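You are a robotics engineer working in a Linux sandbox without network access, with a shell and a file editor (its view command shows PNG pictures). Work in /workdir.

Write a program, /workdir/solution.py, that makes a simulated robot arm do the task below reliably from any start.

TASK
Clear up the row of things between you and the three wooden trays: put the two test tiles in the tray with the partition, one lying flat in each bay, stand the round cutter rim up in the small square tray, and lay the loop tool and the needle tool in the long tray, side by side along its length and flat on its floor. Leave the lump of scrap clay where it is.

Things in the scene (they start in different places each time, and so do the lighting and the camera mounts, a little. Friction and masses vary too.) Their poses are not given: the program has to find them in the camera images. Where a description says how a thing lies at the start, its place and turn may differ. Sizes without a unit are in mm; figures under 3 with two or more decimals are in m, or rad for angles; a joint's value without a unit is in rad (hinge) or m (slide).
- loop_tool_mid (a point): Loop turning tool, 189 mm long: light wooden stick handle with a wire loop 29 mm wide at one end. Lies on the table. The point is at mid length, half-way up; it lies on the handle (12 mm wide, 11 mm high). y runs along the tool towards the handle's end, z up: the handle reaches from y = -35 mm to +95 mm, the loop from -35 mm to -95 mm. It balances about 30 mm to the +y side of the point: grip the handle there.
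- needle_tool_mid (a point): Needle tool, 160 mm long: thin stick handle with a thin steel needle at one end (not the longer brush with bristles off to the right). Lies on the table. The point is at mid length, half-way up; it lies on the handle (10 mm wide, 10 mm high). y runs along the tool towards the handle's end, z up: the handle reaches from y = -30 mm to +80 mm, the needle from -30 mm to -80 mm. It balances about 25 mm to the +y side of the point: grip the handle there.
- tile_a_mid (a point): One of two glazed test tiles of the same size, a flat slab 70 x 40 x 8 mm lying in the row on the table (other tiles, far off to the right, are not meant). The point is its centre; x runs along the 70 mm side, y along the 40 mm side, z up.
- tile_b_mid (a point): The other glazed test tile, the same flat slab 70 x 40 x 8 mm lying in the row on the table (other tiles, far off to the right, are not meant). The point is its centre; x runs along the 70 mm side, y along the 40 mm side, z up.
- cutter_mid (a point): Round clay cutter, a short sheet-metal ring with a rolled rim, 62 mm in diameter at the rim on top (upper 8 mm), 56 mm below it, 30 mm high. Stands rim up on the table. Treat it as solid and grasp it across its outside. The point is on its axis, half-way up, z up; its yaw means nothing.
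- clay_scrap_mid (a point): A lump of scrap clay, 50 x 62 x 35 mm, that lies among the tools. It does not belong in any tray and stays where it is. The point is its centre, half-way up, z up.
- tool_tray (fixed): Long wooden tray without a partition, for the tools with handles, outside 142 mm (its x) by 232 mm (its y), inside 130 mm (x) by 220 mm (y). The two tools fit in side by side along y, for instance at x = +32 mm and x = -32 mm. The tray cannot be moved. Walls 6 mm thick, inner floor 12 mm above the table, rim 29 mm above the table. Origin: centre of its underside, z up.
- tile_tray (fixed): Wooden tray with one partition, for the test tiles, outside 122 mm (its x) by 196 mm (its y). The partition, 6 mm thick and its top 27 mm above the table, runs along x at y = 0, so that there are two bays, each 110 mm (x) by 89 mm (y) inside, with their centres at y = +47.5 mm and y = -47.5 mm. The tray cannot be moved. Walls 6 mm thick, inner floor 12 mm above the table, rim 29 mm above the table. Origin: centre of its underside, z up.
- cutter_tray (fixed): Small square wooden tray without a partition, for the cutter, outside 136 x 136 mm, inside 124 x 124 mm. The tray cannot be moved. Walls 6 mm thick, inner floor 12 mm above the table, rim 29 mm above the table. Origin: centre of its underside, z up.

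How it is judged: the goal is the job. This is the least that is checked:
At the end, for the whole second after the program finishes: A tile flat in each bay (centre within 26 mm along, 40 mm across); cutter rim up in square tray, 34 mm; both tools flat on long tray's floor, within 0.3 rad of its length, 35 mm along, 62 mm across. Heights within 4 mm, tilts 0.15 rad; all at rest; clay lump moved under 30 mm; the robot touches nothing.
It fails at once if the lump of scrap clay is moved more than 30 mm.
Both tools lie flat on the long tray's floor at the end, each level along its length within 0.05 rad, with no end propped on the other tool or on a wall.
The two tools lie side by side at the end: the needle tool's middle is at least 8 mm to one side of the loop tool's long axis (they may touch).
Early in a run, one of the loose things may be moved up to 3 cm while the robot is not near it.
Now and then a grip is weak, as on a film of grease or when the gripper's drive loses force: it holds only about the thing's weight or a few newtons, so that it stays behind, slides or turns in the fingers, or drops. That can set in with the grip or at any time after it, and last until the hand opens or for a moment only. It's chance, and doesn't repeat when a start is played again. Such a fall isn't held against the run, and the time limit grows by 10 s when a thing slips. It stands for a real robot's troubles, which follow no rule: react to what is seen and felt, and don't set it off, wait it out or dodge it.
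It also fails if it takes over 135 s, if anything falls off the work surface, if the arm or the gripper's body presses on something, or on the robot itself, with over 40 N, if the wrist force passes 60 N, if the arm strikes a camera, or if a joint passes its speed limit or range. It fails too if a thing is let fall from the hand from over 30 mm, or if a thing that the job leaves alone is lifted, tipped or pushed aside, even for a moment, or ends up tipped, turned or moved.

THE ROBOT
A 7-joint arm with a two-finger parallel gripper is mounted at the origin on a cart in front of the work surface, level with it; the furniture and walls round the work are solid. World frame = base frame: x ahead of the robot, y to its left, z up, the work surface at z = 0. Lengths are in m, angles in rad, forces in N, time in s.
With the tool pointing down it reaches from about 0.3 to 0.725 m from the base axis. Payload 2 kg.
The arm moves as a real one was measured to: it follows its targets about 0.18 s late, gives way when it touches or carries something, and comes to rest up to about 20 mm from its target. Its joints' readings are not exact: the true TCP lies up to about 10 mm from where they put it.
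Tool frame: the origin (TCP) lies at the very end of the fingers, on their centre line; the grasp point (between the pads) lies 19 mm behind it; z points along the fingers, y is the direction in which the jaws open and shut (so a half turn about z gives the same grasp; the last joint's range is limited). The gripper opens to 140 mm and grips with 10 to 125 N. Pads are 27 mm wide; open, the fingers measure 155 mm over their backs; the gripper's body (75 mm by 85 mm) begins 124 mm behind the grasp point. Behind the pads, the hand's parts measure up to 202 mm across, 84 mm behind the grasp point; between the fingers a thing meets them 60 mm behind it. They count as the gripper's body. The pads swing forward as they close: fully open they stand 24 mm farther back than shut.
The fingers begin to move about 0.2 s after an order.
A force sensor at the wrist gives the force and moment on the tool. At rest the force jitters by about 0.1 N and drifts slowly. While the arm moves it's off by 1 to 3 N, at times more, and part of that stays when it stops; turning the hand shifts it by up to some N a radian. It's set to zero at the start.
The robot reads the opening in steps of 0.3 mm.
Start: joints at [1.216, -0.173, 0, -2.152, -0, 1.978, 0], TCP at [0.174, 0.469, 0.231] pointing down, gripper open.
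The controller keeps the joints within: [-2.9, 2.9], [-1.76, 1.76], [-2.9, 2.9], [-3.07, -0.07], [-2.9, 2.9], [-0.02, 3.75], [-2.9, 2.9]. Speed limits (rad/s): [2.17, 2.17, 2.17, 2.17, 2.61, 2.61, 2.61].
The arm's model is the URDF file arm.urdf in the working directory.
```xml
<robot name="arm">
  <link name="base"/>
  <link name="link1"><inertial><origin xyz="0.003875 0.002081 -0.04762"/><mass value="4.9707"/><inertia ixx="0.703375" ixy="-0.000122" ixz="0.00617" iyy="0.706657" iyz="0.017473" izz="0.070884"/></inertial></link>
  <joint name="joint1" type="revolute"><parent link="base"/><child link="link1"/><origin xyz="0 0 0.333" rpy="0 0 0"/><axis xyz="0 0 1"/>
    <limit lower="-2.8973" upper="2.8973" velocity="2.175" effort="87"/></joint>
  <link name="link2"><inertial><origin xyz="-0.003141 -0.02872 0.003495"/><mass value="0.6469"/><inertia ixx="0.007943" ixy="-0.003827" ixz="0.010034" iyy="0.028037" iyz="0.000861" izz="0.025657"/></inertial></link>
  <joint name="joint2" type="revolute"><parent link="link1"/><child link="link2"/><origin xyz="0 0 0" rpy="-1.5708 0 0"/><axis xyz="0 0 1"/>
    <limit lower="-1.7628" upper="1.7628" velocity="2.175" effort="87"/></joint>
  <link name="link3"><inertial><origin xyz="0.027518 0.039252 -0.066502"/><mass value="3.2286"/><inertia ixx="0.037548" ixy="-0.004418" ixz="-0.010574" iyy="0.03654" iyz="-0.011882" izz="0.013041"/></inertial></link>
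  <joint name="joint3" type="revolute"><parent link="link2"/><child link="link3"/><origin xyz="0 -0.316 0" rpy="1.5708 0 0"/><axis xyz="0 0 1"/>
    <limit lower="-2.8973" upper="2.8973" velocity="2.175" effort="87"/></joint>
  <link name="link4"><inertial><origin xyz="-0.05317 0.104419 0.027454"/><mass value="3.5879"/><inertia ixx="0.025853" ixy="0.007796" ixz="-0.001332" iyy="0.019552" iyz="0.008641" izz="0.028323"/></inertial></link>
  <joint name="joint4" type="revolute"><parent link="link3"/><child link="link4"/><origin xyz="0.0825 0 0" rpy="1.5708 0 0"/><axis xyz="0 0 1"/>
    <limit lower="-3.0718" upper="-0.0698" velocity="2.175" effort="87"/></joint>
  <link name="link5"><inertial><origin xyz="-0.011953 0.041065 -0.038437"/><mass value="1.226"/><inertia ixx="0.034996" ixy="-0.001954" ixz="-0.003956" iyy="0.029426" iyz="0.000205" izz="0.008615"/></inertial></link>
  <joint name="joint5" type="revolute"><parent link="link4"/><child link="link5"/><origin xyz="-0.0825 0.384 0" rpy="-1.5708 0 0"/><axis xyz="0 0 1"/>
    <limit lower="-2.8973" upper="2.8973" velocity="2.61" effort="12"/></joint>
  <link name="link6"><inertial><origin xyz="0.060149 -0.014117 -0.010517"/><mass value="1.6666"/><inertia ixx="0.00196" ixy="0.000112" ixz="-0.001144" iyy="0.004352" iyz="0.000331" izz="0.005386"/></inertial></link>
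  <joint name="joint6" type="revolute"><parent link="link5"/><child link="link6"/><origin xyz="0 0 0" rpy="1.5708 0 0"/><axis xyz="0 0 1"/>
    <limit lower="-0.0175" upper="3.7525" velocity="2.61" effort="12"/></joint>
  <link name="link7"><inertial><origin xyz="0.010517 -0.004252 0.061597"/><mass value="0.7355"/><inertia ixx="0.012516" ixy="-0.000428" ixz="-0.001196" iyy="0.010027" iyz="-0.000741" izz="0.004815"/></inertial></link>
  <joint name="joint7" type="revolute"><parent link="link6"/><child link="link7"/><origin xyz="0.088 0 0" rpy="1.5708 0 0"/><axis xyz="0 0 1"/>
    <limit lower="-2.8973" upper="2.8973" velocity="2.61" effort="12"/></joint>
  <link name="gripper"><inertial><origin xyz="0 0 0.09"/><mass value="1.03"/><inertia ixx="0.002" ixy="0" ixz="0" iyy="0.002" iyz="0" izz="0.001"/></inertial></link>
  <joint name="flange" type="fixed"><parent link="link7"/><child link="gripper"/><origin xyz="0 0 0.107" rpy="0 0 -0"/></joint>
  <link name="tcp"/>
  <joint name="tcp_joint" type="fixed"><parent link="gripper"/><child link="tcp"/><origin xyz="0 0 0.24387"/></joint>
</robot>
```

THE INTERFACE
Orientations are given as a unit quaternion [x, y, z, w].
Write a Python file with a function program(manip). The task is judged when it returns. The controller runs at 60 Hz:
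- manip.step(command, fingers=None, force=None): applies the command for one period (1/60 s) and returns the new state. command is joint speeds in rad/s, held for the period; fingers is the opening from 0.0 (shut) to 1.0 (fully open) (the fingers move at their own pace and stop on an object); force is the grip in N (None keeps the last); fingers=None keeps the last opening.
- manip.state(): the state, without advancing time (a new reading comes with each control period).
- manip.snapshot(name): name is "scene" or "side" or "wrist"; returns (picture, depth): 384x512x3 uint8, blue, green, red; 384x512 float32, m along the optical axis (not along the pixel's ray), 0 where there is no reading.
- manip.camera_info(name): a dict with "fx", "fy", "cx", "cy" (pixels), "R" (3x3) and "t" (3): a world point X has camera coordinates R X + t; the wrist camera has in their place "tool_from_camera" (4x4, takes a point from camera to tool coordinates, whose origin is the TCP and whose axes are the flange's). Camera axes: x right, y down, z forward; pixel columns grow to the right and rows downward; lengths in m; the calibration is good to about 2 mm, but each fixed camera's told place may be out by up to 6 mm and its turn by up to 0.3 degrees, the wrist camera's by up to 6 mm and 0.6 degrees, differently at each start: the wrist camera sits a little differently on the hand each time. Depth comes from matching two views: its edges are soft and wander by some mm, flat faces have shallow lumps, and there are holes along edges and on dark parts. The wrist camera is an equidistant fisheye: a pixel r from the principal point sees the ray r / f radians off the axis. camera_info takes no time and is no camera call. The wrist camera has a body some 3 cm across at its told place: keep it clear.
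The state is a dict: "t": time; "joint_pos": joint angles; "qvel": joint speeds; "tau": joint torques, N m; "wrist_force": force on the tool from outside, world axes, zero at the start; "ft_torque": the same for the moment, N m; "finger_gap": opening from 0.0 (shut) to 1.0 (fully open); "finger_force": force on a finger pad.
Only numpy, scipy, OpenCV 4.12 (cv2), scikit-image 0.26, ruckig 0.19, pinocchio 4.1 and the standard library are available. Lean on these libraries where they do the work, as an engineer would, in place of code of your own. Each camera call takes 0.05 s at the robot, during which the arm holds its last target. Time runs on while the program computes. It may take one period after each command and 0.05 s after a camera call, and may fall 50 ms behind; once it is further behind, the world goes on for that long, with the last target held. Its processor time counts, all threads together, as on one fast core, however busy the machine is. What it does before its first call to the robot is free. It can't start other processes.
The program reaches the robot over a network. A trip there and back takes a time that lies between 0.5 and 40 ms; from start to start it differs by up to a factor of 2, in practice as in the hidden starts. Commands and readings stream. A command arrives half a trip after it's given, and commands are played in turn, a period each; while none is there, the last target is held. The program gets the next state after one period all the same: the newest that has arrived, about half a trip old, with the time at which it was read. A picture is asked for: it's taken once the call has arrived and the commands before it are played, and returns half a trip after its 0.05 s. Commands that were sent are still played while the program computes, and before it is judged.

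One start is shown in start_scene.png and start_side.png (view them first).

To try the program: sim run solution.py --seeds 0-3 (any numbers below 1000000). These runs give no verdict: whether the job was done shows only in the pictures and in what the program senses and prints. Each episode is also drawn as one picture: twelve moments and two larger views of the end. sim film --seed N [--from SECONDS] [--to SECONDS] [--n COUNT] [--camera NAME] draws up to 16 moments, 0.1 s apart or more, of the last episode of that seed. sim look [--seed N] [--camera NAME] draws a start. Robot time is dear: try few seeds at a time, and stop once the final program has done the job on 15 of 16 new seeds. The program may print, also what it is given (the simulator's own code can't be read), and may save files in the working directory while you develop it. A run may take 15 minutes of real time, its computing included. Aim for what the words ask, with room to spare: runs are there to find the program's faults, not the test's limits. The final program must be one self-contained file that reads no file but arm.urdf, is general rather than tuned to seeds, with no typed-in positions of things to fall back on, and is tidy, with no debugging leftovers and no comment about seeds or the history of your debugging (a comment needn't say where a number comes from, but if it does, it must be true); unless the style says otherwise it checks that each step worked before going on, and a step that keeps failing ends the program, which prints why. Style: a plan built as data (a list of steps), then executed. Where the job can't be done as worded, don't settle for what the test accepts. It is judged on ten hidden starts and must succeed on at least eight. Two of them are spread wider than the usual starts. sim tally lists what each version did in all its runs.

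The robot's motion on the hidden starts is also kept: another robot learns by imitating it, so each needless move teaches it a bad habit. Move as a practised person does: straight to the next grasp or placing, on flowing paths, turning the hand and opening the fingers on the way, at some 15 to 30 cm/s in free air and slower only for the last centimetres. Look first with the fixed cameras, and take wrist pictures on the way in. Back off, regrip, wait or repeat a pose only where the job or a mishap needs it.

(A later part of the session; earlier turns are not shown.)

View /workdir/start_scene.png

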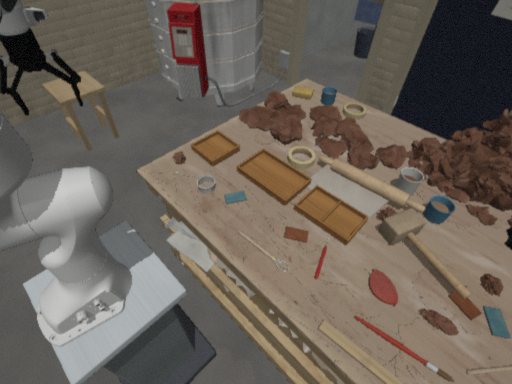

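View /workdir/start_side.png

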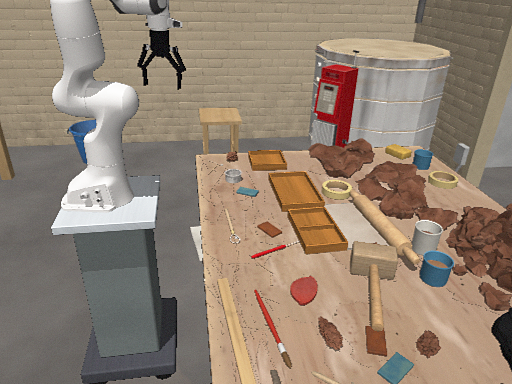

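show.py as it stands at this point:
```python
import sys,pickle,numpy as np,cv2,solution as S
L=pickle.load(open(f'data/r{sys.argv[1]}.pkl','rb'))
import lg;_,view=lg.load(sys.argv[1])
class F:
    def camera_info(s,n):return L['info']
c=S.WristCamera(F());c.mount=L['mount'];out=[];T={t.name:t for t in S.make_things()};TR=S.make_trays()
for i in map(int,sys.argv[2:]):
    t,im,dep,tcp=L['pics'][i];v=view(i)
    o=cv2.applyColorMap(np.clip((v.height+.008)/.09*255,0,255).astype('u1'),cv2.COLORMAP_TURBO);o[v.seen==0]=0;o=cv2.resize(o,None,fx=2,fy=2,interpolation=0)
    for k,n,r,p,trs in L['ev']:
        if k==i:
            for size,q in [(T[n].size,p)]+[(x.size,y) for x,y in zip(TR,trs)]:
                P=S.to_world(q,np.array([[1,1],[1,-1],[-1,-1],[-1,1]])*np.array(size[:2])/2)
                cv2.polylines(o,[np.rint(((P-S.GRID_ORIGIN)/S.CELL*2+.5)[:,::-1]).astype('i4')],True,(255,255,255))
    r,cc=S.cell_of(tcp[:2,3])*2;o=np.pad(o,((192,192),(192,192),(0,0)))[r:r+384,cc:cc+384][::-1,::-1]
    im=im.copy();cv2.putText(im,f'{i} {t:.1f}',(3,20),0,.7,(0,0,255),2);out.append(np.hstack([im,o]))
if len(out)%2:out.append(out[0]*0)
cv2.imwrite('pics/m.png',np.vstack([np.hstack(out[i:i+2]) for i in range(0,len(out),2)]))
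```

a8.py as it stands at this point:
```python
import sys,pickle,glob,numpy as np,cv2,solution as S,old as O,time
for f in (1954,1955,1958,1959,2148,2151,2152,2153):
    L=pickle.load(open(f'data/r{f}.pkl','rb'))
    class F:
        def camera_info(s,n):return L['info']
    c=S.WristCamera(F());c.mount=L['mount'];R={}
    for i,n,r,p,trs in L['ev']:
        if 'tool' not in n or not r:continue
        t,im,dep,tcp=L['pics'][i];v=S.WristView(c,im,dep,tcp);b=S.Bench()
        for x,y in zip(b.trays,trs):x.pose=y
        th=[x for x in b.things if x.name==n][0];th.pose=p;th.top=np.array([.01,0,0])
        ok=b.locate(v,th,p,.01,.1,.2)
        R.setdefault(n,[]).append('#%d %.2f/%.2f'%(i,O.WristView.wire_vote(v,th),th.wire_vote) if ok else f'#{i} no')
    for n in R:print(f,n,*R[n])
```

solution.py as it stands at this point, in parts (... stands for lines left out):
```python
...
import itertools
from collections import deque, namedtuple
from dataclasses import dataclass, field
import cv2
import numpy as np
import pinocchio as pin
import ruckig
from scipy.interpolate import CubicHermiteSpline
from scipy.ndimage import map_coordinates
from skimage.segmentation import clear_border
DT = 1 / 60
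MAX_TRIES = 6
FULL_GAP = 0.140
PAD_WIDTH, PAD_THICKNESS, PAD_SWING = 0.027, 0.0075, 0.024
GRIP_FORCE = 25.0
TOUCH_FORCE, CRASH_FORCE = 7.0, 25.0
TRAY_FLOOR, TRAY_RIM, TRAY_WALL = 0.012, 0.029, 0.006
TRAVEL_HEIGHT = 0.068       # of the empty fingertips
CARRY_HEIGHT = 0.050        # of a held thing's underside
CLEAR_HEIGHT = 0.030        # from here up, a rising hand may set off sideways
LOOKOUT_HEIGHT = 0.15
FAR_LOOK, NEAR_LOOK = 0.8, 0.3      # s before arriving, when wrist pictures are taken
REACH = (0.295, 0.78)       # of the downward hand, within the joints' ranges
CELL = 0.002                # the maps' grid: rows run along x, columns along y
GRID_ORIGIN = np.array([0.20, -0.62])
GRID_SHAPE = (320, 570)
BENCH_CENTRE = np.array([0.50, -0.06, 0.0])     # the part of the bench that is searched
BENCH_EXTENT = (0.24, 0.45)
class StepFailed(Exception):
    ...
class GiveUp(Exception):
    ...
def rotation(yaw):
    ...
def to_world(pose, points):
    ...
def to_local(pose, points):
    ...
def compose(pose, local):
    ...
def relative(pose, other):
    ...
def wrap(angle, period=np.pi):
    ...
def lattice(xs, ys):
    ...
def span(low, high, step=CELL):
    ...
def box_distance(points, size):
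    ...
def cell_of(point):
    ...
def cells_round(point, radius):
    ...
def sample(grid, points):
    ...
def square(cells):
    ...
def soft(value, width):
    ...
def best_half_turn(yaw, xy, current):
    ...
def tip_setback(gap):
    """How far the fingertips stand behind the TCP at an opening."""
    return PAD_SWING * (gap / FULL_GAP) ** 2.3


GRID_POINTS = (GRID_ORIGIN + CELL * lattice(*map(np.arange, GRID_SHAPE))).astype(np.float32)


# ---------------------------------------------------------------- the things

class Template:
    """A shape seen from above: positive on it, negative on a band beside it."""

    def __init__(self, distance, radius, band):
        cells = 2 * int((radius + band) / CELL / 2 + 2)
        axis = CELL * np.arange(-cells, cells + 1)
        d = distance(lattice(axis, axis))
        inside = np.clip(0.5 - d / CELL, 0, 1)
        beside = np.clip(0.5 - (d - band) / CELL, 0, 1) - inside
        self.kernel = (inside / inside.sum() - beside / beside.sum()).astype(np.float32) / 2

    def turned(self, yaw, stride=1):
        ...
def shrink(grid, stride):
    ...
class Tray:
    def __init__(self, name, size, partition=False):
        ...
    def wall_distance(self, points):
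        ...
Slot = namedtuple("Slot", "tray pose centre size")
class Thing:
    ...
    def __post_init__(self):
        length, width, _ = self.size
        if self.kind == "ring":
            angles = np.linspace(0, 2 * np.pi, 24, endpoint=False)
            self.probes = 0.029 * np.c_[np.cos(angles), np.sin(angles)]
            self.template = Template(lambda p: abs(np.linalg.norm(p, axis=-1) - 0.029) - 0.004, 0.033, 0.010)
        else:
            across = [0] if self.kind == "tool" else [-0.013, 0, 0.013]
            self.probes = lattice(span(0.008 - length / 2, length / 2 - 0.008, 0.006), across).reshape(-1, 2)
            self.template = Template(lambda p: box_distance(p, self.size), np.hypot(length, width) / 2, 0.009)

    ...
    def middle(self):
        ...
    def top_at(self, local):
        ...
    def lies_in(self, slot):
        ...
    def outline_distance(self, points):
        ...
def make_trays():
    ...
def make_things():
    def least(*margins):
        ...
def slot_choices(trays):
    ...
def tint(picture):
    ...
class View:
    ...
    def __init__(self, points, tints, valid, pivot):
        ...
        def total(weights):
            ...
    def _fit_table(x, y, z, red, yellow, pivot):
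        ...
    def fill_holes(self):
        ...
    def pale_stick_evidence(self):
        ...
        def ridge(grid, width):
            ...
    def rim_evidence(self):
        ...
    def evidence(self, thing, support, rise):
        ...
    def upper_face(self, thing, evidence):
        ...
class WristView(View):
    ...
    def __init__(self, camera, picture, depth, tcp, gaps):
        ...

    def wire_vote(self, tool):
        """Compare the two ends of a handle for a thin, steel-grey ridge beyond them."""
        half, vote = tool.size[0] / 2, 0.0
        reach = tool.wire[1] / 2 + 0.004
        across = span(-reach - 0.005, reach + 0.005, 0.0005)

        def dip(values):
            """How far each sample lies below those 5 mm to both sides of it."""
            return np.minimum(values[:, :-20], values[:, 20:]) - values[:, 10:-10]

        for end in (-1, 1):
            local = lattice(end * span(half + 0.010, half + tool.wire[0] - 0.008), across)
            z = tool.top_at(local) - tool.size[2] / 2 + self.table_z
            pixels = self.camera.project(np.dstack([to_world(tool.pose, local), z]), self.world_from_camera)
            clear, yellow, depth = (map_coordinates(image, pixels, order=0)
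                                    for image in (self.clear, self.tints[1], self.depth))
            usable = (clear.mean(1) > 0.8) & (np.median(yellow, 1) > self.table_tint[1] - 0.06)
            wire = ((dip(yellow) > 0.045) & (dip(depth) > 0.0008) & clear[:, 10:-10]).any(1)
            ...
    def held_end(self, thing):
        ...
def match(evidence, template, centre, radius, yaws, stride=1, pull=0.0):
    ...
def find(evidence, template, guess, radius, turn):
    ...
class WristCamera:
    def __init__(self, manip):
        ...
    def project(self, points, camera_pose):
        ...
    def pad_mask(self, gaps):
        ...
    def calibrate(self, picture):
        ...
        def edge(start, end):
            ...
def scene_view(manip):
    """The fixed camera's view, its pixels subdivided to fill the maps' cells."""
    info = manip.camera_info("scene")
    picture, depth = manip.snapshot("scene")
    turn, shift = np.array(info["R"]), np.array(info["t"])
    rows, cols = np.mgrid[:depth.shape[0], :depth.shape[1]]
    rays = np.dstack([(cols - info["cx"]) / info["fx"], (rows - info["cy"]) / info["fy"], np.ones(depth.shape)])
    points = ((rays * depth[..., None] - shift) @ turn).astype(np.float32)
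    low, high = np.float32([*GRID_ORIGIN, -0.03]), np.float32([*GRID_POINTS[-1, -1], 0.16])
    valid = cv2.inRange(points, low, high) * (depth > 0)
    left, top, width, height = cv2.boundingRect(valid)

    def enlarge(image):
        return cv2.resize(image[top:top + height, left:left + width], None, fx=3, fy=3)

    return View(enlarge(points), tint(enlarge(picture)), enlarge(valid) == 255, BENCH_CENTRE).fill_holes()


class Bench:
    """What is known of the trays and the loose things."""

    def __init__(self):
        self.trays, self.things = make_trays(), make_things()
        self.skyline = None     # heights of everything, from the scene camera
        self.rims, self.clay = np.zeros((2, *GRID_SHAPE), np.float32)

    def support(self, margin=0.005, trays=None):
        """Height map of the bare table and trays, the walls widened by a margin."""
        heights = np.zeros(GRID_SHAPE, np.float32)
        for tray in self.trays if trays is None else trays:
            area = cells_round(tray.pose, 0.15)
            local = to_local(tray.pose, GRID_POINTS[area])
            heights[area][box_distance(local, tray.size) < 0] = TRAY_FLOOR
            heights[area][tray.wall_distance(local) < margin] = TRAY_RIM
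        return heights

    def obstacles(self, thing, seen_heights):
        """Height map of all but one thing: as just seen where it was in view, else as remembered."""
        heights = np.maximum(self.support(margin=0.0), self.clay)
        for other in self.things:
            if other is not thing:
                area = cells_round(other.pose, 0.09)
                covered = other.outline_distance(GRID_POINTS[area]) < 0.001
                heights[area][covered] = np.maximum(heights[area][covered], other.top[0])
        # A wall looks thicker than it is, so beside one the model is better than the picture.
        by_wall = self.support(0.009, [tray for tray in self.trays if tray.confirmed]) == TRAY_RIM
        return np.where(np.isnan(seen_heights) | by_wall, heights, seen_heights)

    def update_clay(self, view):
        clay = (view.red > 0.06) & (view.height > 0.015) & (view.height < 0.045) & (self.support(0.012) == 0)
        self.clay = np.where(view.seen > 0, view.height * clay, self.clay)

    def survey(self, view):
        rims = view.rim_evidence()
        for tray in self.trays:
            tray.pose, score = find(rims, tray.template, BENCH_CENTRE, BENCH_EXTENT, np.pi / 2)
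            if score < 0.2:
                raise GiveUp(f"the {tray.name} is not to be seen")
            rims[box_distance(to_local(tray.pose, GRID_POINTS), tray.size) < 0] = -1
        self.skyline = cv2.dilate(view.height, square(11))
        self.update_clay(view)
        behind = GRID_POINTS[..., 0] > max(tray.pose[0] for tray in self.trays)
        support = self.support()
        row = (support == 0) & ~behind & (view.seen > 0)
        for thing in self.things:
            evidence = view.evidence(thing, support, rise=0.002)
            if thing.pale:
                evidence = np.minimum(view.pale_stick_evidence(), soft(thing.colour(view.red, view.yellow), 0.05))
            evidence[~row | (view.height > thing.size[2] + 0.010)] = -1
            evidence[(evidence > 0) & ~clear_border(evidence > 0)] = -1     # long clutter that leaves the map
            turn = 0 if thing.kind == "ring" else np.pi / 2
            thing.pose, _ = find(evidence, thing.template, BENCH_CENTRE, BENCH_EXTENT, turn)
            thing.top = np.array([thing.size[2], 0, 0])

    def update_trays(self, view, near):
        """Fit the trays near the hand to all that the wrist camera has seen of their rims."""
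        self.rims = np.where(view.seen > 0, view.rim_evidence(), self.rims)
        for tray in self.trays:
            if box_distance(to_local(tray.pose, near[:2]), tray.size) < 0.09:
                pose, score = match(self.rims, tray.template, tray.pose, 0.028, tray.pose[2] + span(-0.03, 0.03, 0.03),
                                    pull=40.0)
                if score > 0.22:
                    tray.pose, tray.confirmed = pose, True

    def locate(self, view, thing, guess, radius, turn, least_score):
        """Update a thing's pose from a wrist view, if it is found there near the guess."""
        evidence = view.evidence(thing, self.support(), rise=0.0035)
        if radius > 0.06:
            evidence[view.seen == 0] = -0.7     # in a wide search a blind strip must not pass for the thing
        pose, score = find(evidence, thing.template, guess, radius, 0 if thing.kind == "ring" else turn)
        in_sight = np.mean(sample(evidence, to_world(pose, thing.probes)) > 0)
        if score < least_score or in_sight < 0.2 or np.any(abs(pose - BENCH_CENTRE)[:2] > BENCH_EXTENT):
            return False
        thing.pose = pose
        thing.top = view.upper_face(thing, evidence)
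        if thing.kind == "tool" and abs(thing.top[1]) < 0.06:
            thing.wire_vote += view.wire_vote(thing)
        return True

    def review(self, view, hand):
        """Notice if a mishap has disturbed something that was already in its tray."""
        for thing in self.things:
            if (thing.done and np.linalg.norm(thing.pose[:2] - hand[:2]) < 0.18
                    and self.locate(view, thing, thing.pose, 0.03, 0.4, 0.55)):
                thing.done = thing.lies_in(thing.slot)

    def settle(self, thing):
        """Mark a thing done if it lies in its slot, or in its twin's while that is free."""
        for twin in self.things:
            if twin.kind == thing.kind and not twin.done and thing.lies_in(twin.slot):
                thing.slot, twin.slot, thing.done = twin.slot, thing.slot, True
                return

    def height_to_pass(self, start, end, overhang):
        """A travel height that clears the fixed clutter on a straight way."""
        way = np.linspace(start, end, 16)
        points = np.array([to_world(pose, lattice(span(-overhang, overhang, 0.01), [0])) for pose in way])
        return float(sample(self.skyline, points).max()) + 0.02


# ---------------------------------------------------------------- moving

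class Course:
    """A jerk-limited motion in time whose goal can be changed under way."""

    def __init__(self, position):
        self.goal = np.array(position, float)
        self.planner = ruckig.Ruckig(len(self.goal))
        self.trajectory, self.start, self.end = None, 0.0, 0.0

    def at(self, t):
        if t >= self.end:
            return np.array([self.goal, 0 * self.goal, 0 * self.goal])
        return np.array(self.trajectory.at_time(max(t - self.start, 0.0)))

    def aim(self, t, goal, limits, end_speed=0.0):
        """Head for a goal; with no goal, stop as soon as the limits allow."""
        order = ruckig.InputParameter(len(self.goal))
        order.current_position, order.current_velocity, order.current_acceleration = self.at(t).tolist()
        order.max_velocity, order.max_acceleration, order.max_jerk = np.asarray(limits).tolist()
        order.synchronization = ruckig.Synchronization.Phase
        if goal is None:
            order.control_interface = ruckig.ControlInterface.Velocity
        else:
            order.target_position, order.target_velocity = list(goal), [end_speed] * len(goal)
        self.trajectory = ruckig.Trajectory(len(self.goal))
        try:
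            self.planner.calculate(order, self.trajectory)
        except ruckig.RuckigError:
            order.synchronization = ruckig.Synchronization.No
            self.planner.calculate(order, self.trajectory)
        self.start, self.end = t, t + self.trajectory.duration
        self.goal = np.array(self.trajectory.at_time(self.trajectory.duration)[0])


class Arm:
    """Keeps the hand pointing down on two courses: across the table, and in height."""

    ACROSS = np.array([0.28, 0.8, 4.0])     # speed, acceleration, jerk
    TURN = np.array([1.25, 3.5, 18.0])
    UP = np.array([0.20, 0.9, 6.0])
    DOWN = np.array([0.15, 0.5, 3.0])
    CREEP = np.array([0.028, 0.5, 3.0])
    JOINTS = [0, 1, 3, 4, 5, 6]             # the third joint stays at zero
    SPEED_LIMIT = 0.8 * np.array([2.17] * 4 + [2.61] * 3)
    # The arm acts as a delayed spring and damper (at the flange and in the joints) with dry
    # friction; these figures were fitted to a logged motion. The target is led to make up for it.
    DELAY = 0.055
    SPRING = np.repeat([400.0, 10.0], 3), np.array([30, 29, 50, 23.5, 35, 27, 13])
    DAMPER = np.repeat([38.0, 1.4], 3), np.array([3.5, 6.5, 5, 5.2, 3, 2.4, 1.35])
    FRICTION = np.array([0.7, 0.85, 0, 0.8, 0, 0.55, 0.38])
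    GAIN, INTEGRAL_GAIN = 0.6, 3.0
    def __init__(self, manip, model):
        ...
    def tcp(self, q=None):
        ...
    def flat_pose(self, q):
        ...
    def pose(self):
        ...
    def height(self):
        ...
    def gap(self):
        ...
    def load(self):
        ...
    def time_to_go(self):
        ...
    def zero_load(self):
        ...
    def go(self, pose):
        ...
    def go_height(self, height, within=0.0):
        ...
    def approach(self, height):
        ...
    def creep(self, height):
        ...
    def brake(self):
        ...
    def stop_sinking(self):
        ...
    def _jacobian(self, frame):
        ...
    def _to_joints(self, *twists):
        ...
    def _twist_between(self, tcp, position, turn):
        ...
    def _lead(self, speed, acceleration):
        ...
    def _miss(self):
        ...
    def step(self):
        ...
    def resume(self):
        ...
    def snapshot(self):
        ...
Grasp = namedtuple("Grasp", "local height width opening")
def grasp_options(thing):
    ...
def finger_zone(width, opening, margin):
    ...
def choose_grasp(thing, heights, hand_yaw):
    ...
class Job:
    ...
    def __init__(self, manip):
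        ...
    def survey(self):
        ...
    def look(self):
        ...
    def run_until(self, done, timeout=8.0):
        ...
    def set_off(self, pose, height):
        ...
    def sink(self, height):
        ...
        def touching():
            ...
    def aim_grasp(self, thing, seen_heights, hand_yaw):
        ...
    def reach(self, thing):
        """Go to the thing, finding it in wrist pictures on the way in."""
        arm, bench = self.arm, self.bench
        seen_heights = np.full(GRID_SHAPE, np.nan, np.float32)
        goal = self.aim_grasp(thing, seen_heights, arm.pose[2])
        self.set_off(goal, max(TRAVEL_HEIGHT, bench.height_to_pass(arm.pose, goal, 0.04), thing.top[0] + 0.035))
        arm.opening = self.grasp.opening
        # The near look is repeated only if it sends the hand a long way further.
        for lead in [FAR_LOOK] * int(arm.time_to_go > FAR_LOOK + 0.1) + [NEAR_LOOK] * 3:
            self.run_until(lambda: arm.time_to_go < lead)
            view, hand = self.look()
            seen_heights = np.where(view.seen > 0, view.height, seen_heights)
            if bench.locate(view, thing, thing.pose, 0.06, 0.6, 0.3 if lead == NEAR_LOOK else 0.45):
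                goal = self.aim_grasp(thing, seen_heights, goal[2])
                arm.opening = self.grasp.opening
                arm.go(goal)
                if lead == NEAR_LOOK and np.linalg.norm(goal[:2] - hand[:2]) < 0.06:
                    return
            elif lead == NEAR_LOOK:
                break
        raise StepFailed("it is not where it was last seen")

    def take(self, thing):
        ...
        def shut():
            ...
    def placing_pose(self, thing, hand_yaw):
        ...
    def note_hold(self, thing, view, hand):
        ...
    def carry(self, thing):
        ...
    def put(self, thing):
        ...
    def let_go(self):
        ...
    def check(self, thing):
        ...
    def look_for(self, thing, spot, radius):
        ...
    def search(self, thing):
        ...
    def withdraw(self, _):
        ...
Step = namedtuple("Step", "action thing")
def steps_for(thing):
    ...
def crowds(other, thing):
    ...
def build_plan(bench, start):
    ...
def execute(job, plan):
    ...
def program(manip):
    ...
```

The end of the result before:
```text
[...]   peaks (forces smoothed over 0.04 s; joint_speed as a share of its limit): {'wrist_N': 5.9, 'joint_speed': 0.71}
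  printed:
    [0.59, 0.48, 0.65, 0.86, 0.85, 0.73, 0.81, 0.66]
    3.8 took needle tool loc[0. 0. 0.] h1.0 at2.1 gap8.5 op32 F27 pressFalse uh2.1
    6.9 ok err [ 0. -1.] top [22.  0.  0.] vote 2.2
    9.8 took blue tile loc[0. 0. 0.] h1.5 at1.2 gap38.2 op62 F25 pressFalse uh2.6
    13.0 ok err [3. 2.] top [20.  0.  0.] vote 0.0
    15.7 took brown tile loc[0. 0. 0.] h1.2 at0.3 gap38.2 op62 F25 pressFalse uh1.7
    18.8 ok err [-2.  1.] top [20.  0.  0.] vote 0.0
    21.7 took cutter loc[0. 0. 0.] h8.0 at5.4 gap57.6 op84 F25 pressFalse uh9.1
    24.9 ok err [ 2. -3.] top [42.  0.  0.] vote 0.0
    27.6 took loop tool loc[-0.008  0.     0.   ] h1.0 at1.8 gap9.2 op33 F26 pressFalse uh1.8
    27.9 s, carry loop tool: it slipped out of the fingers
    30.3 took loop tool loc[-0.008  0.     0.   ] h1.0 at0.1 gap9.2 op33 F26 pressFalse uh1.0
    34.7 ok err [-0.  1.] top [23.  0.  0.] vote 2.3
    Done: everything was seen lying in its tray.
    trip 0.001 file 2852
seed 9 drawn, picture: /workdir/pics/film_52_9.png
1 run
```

```bash
cd /workdir; python show.py 2829 20 21 22 23 24; cp pics/m.png pics/a.png; python show.py 2806 28 29 30 31;  python - <<'E'
import cv2,numpy as np,lg;cv2.imwrite('pics/m.png',np.vstack([cv2.imread('pics/a.png'),cv2.imread('pics/m.png')]))
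L,v=lg.load(2829)
for e in L['ev'][-7:]:print(e[0],e[1],e[2],e[3].round(3),e[4][1].round(3))
E
```

View /workdir/pics/m.png

```text
14 blue tile True [0.627 0.01  0.08 ] [0.512 0.205 0.121]
15 needle tool True [ 0.372 -0.238 -1.167] [0.512 0.205 0.121]
16 needle tool True [ 0.366 -0.231 -1.166] [0.512 0.205 0.121]
19 needle tool True [ 0.472  0.221 -1.484] [0.504 0.198 0.113]
20 loop tool False [ 0.459  0.019 -0.602] [0.504 0.198 0.119]
21 loop tool True [ 0.465  0.014 -0.474] [0.5   0.197 0.125]
24 loop tool True [ 0.53   0.242 -1.474] [0.504 0.196 0.109]
```

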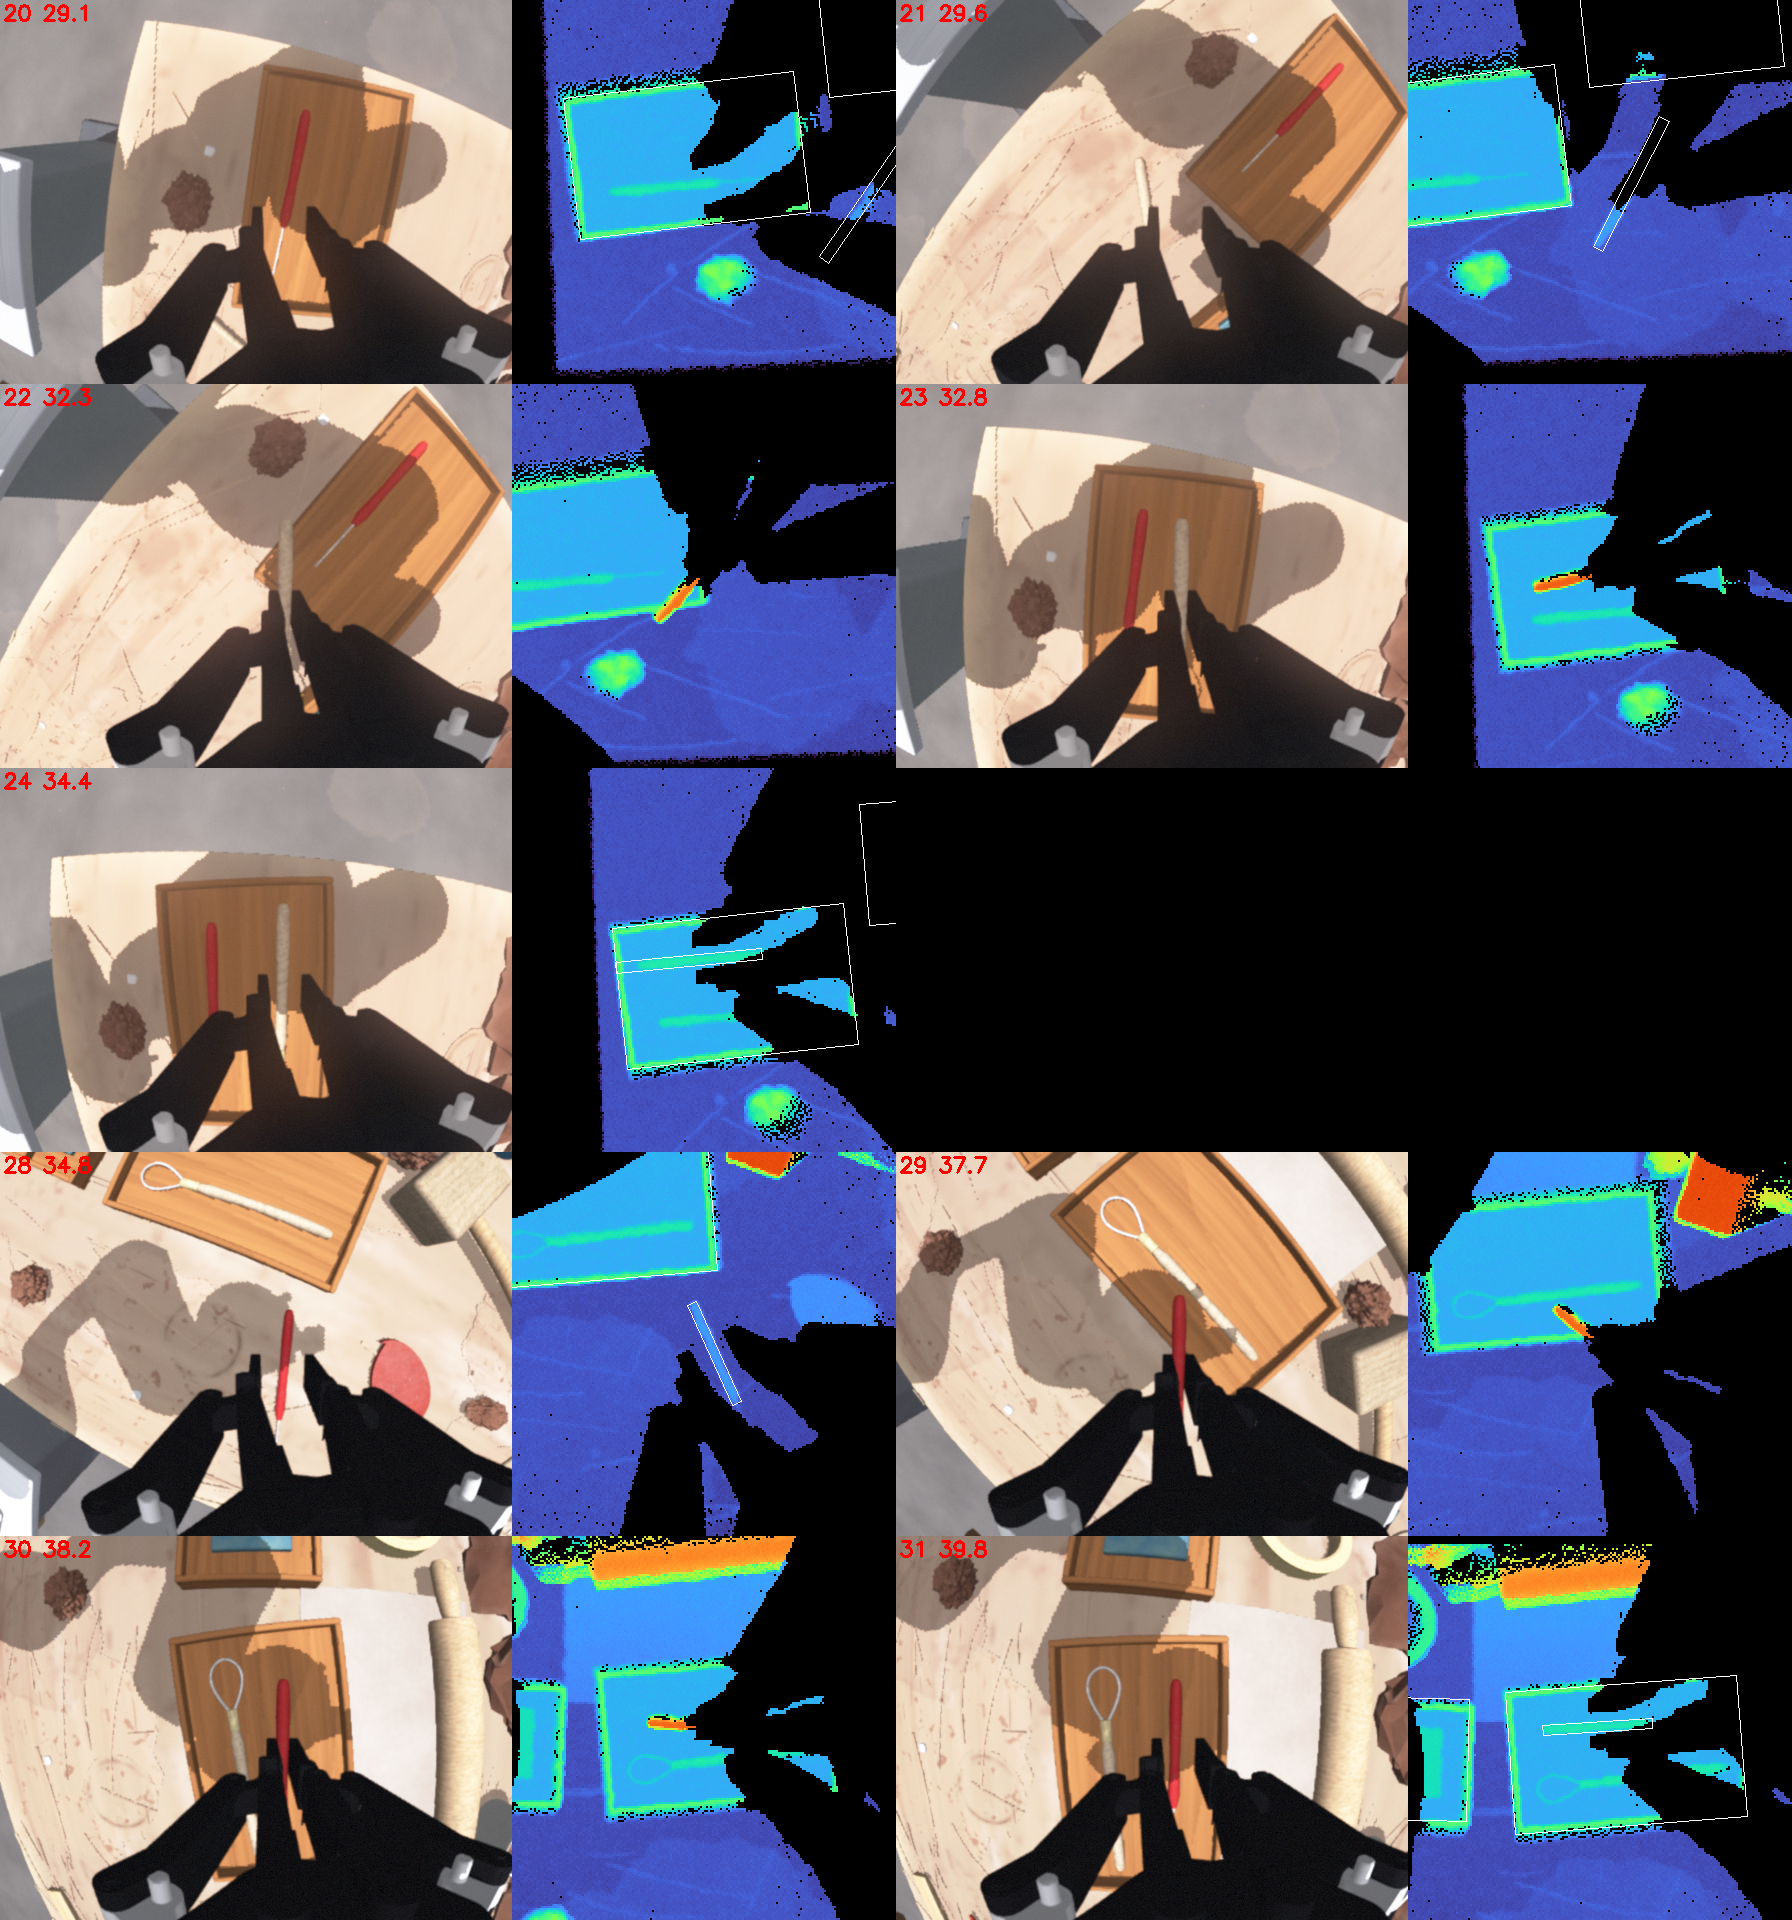

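```bash
cd /workdir; python - <<'E'
import cv2,numpy as np,lg,solution as S
L,view=lg.load(2829);v=view(24);b=S.Bench();e=L['ev'][-1]
for x,y in zip(b.trays,e[4]):x.pose=y
t=b.things[2];E=v.evidence(t,b.support(),.0035);a=S.cells_round(e[3]-[0,.03,0],.13)
cm=lambda x:cv2.resize(cv2.applyColorMap(np.clip(x[a][35:95]*255,0,255).astype('u1'),cv2.COLORMAP_TURBO)[::-1,::-1],None,fx=6,fy=6,interpolation=0)
cv2.imwrite('pics/m.png',np.vstack([np.hstack([cm(E/2+.5),cm(v.height/.03)]),np.hstack([cm(v.red/.6+.2),cm(v.yellow/.6+.2)])]))
P=S.to_world(e[3],np.c_[S.span(-.07,.11,.01),np.zeros(19)]);print(S.sample(v.red,P).round(2),S.sample(v.yellow,P).round(2),v.table_tint)
E
```

View /workdir/pics/m.png

```text
[ 0.19  0.2   0.01 -0.01 -0.01 -0.   -0.   -0.02 -0.    0.   -0.01 -0.
 -0.09 -0.1   0.    0.    0.    0.    0.  ] [ 0.22  0.23  0.04  0.02  0.02  0.04  0.03  0.03  0.03  0.04  0.03  0.03
  0.   -0.02  0.    0.    0.    0.    0.  ] (np.float32(0.15191603), np.float32(0.11966419))
```

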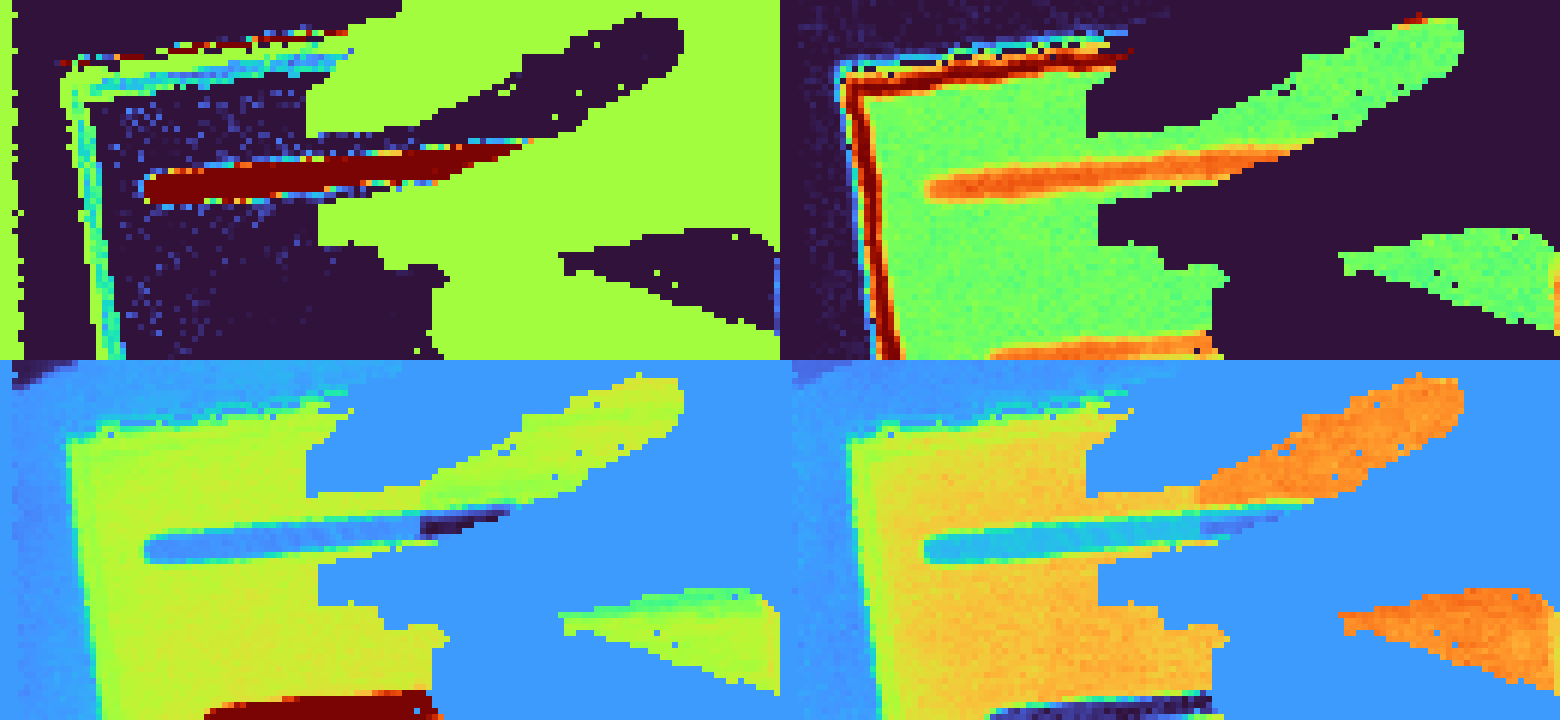

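```bash
cd /workdir; cp solution.py old.py; python - <<'E'
exec(open('ed.py').read())
rep('''    """A shape seen from above: positive on it, negative on a band beside it."""

    def __init__(self, distance, radius, band):''','''    """A shape seen from above: positive on it (with that share of the weight), negative on a band beside it."""

    def __init__(self, distance, radius, band, share=0.5):''')
rep("(inside / inside.sum() - beside / beside.sum()).astype(np.float32) / 2","(share * inside / inside.sum() - (1 - share) * beside / beside.sum()).astype(np.float32)")
rep("            self.template = Template(lambda p: abs(np.linalg.norm(p, axis=-1) - 0.029) - 0.004, 0.033, 0.010)","            shape = lambda p: abs(np.linalg.norm(p, axis=-1) - 0.029) - 0.004, 0.033, 0.010")
rep("            self.template = Template(lambda p: box_distance(p, self.size), np.hypot(length, width) / 2, 0.009)","""            shape = lambda p: box_distance(p, self.size), np.hypot(length, width) / 2, 0.009
        self.template = Template(*shape)
        self.close_template = Template(*shape, share=0.64)      # would rather lie on unseen than on bare ground""")
rep("""        if radius > 0.06:
            evidence[view.seen == 0] = -0.7     # in a wide search a blind strip must not pass for the thing
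        pose, score = find(evidence, thing.template, guess,""","""        wide = radius > 0.06
        if wide:
            evidence[view.seen == 0] = -0.7     # a blind strip must not pass for the thing
        template = thing.template if wide else thing.close_template
        pose, score = find(evidence, template, guess,""")
rep('''        def dip(values):
            """How far each sample lies below those 5 mm to both sides of it."""
            return np.minimum(values[:, :-20], values[:, 20:]) - values[:, 10:-10]''','''        def dip(values, apart):
            """How far each inner sample lies below those so many samples to both sides of it."""
            return (np.minimum(np.roll(values, apart, 1), np.roll(values, -apart, 1)) - values)[:, 10:-10]''')
rep("(dip(yellow) > 0.045) & (dip(depth) > 0.0008)","(dip(yellow, 5) > 0.04) & (dip(depth, 10) > 0.0008)")
rep("these figures were fitted to a logged motion. The target is led to make up for it.","these are rough figures from a logged motion. The target is led to make up for it.")
save()
E
cat > a8.py <<'E'
import numpy as np,solution as S,old as O,lg,time
sc=[];f0=S.find
def f(*a):r=f0(*a);sc.append(r[1]);return r
S.find=f
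for fn in (2829,2806,2852,2499,2500,2501,2502,2533,2541,2549,2559,2151,2152):
    L,view=lg.load(fn);R={}
    for i,n,r,p,trs in L['ev']:
        if not r:continue
        v=view(i);b=S.Bench()
        for x,y in zip(b.trays,trs):x.pose=y
        th=[x for x in b.things if x.name==n][0];th.pose=p;th.top=np.array([.01,0,0])
        ok=b.locate(v,th,p,.06,.6,.3);d=np.linalg.norm(th.pose[:2]-p[:2])*1000
        if not ok or d>5 or sc[-1]<.45:print('  ',fn,i,n,ok,round(sc[-1],2),'moved',round(d))
        if 'tool' in n and ok:R.setdefault(n,[]).append('%.1f/%.1f'%(O.WristView.wire_vote(v,th),th.wire_vote))
    for n in R:print(fn,n,*R[n])
E
python a8.py
```

```text
   2829 16 needle tool True 0.43 moved 1
   2829 21 loop tool True 0.34 moved 0
   2829 24 loop tool True 0.62 moved 21
2829 needle tool 1.0/1.0 0.3/0.3 0.3/0.3
2829 loop tool 0.3/0.3 0.3/0.3
2806 loop tool -0.4/-0.4 -0.6/-0.6 -0.8/-0.8 -0.7/-0.7
2806 needle tool -0.3/-0.3 -0.3/-0.3
   2852 1 needle tool True 0.35 moved 3
2852 needle tool 1.0/0.5 0.3/0.3 0.3/0.3 0.3/0.3
2852 loop tool 0.6/0.5 0.7/0.7 0.3/0.3 0.3/0.3 0.3/0.3
   2499 1 loop tool True 0.43 moved 0
2499 loop tool -0.6/-0.5 -0.7/-0.7 -0.7/-0.7
2499 needle tool -0.3/-0.3 -0.3/-0.3
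2500 needle tool 0.5/0.5 0.3/0.3 0.3/0.3
2500 loop tool -0.3/-0.3 -0.7/-0.7 -0.7/-0.7
2501 loop tool -1.0/-1.0 -0.7/-0.4 -0.7/-0.7
2501 needle tool 0.0/0.1 -0.3/-0.3 -0.3/-0.2
   2502 16 needle tool True 0.42 moved 3
   2502 17 needle tool True 0.5 moved 15
   2502 23 loop tool True 0.36 moved 1
   2502 24 loop tool True 0.46 moved 9
2502 needle tool 1.0/0.9 0.3/0.3 0.3/0.3 0.3/0.3 0.5/0.5
2502 loop tool 0.3/0.3 0.3/0.3 0.3/0.3 0.3/0.3
   2533 6 loop tool True 0.43 moved 1
   2533 9 loop tool True 0.62 moved 9
   2533 15 needle tool True 0.57 moved 11
2533 loop tool -1.0/-0.9 -0.3/-0.3 -0.3/-0.3
2533 needle tool -0.3/-0.3 -1.0/-1.0 -0.7/-0.7
2541 needle tool 0.3/0.3 0.3/0.3 0.3/0.3
2541 loop tool 0.6/0.6 1.0/1.0 0.3/0.2
2549 loop tool 0.6/0.5 1.0/1.0 0.2/0.2
2549 needle tool 1.0/1.0 1.0/1.0 0.3/0.3
   2559 1 needle tool True 0.34 moved 7
   2559 6 cutter True 0.31 moved 0
2559 needle tool 0.0/0.0 0.3/0.3 0.3/0.3
2559 loop tool 0.2/0.0 0.3/0.3 0.3/0.3
   2151 21 cutter True 0.43 moved 0
   2151 29 loop tool True 0.49 moved 15
2151 needle tool -0.3/-0.3 -0.8/-0.8 -1.0/-1.0 -0.9/-0.9 -0.9/-0.9 -0.7/-0.7
2151 loop tool 0.1/0.1 0.2/0.2 0.5/0.5 0.5/0.5 0.3/0.3 0.3/0.2
   2152 20 loop tool True 0.4 moved 2
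   2152 27 loop tool True 0.46 moved 7
2152 loop tool 0.7/0.7 0.3/0.3 0.3/0.3 0.8/0.8 0.7/0.7 0.3/0.2 0.3/0.2 0.3/0.3 0.3/0.3 0.3/0.2 0.3/0.1 0.3/0.3 0.3/0.3 0.3/0.3
```

```bash
cd /workdir; python - <<'E'
exec(open('ed.py').read())
rep("# The near look is repeated only if it sends the hand a long way further.","# A look on arrival follows only if the near look misses the thing or sends the hand a long way on.")
rep("+ [NEAR_LOOK] * 3:","+ [NEAR_LOOK, 0.05]:")
rep("0.3 if lead == NEAR_LOOK else 0.45","0.45 if lead == FAR_LOOK else 0.3")
rep("if lead == NEAR_LOOK and np.linalg","if lead != FAR_LOOK and np.linalg")
rep("            elif lead == NEAR_LOOK:\n                break\n","")
save()
E
awk 'length>120{print FNR}' solution.py; sim run solution.py --seeds 100-107
```

```text
seed 100: ran (33.4 s, 0.23 s of it while the program computed)
  peaks (forces smoothed over 0.04 s; joint_speed as a share of its limit): {'wrist_N': 6.18, 'joint_speed': 0.71}
  printed:
    Done: everything was seen lying in its tray.
seed 101: ran (36.3 s, 0.25 s of it while the program computed)
  peaks (forces smoothed over 0.04 s; joint_speed as a share of its limit): {'wrist_N': 5.86, 'joint_speed': 0.7}
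  printed:
    Done: everything was seen lying in its tray.
seed 102: ran (32.72 s, 0.23 s of it while the program computed)
  peaks (forces smoothed over 0.04 s; joint_speed as a share of its limit): {'wrist_N': 7.13, 'joint_speed': 0.63}
  printed:
    Done: everything was seen lying in its tray.
seed 103: ran (35.06 s, 0.22 s of it while the program computed)
  peaks (forces smoothed over 0.04 s; joint_speed as a share of its limit): {'wrist_N': 6.39, 'joint_speed': 0.66}
  printed:
    Done: everything was seen lying in its tray.
seed 104: ran (35.37 s, 0.2 s of it while the program computed)
  peaks (forces smoothed over 0.04 s; joint_speed as a share of its limit): {'wrist_N': 5.69, 'joint_speed': 0.68}
  printed:
    Done: everything was seen lying in its tray.
seed 105: ran (32.71 s, 0.19 s of it while the program computed)
  peaks (forces smoothed over 0.04 s; joint_speed as a share of its limit): {'wrist_N': 5.67, 'joint_speed': 0.68}
  printed:
    Done: everything was seen lying in its tray.
seed 106: ran (35.87 s, 0.21 s of it while the program computed)
  peaks (forces smoothed over 0.04 s; joint_speed as a share of its limit): {'wrist_N': 5.34, 'joint_speed': 0.69}
  printed:
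    Done: everything was seen lying in its tray.
seed 107: ran (35.83 s, 0.17 s of it while the program computed)
  peaks (forces smoothed over 0.04 s; joint_speed as a share of its limit): {'wrist_N': 4.95, 'joint_speed': 0.72}
  printed:
    Done: everything was seen lying in its tray.
seed 100 drawn, picture: /workdir/pics/film_60_100.png
seed 101 drawn, picture: /workdir/pics/film_60_101.png
seed 102 drawn, picture: /workdir/pics/film_60_102.png
seed 103 drawn, picture: /workdir/pics/film_60_103.png
seed 104 drawn, picture: /workdir/pics/film_60_104.png
seed 105 drawn, picture: /workdir/pics/film_60_105.png
seed 106 drawn, picture: /workdir/pics/film_60_106.png
seed 107 drawn, picture: /workdir/pics/film_60_107.png
8 run
```

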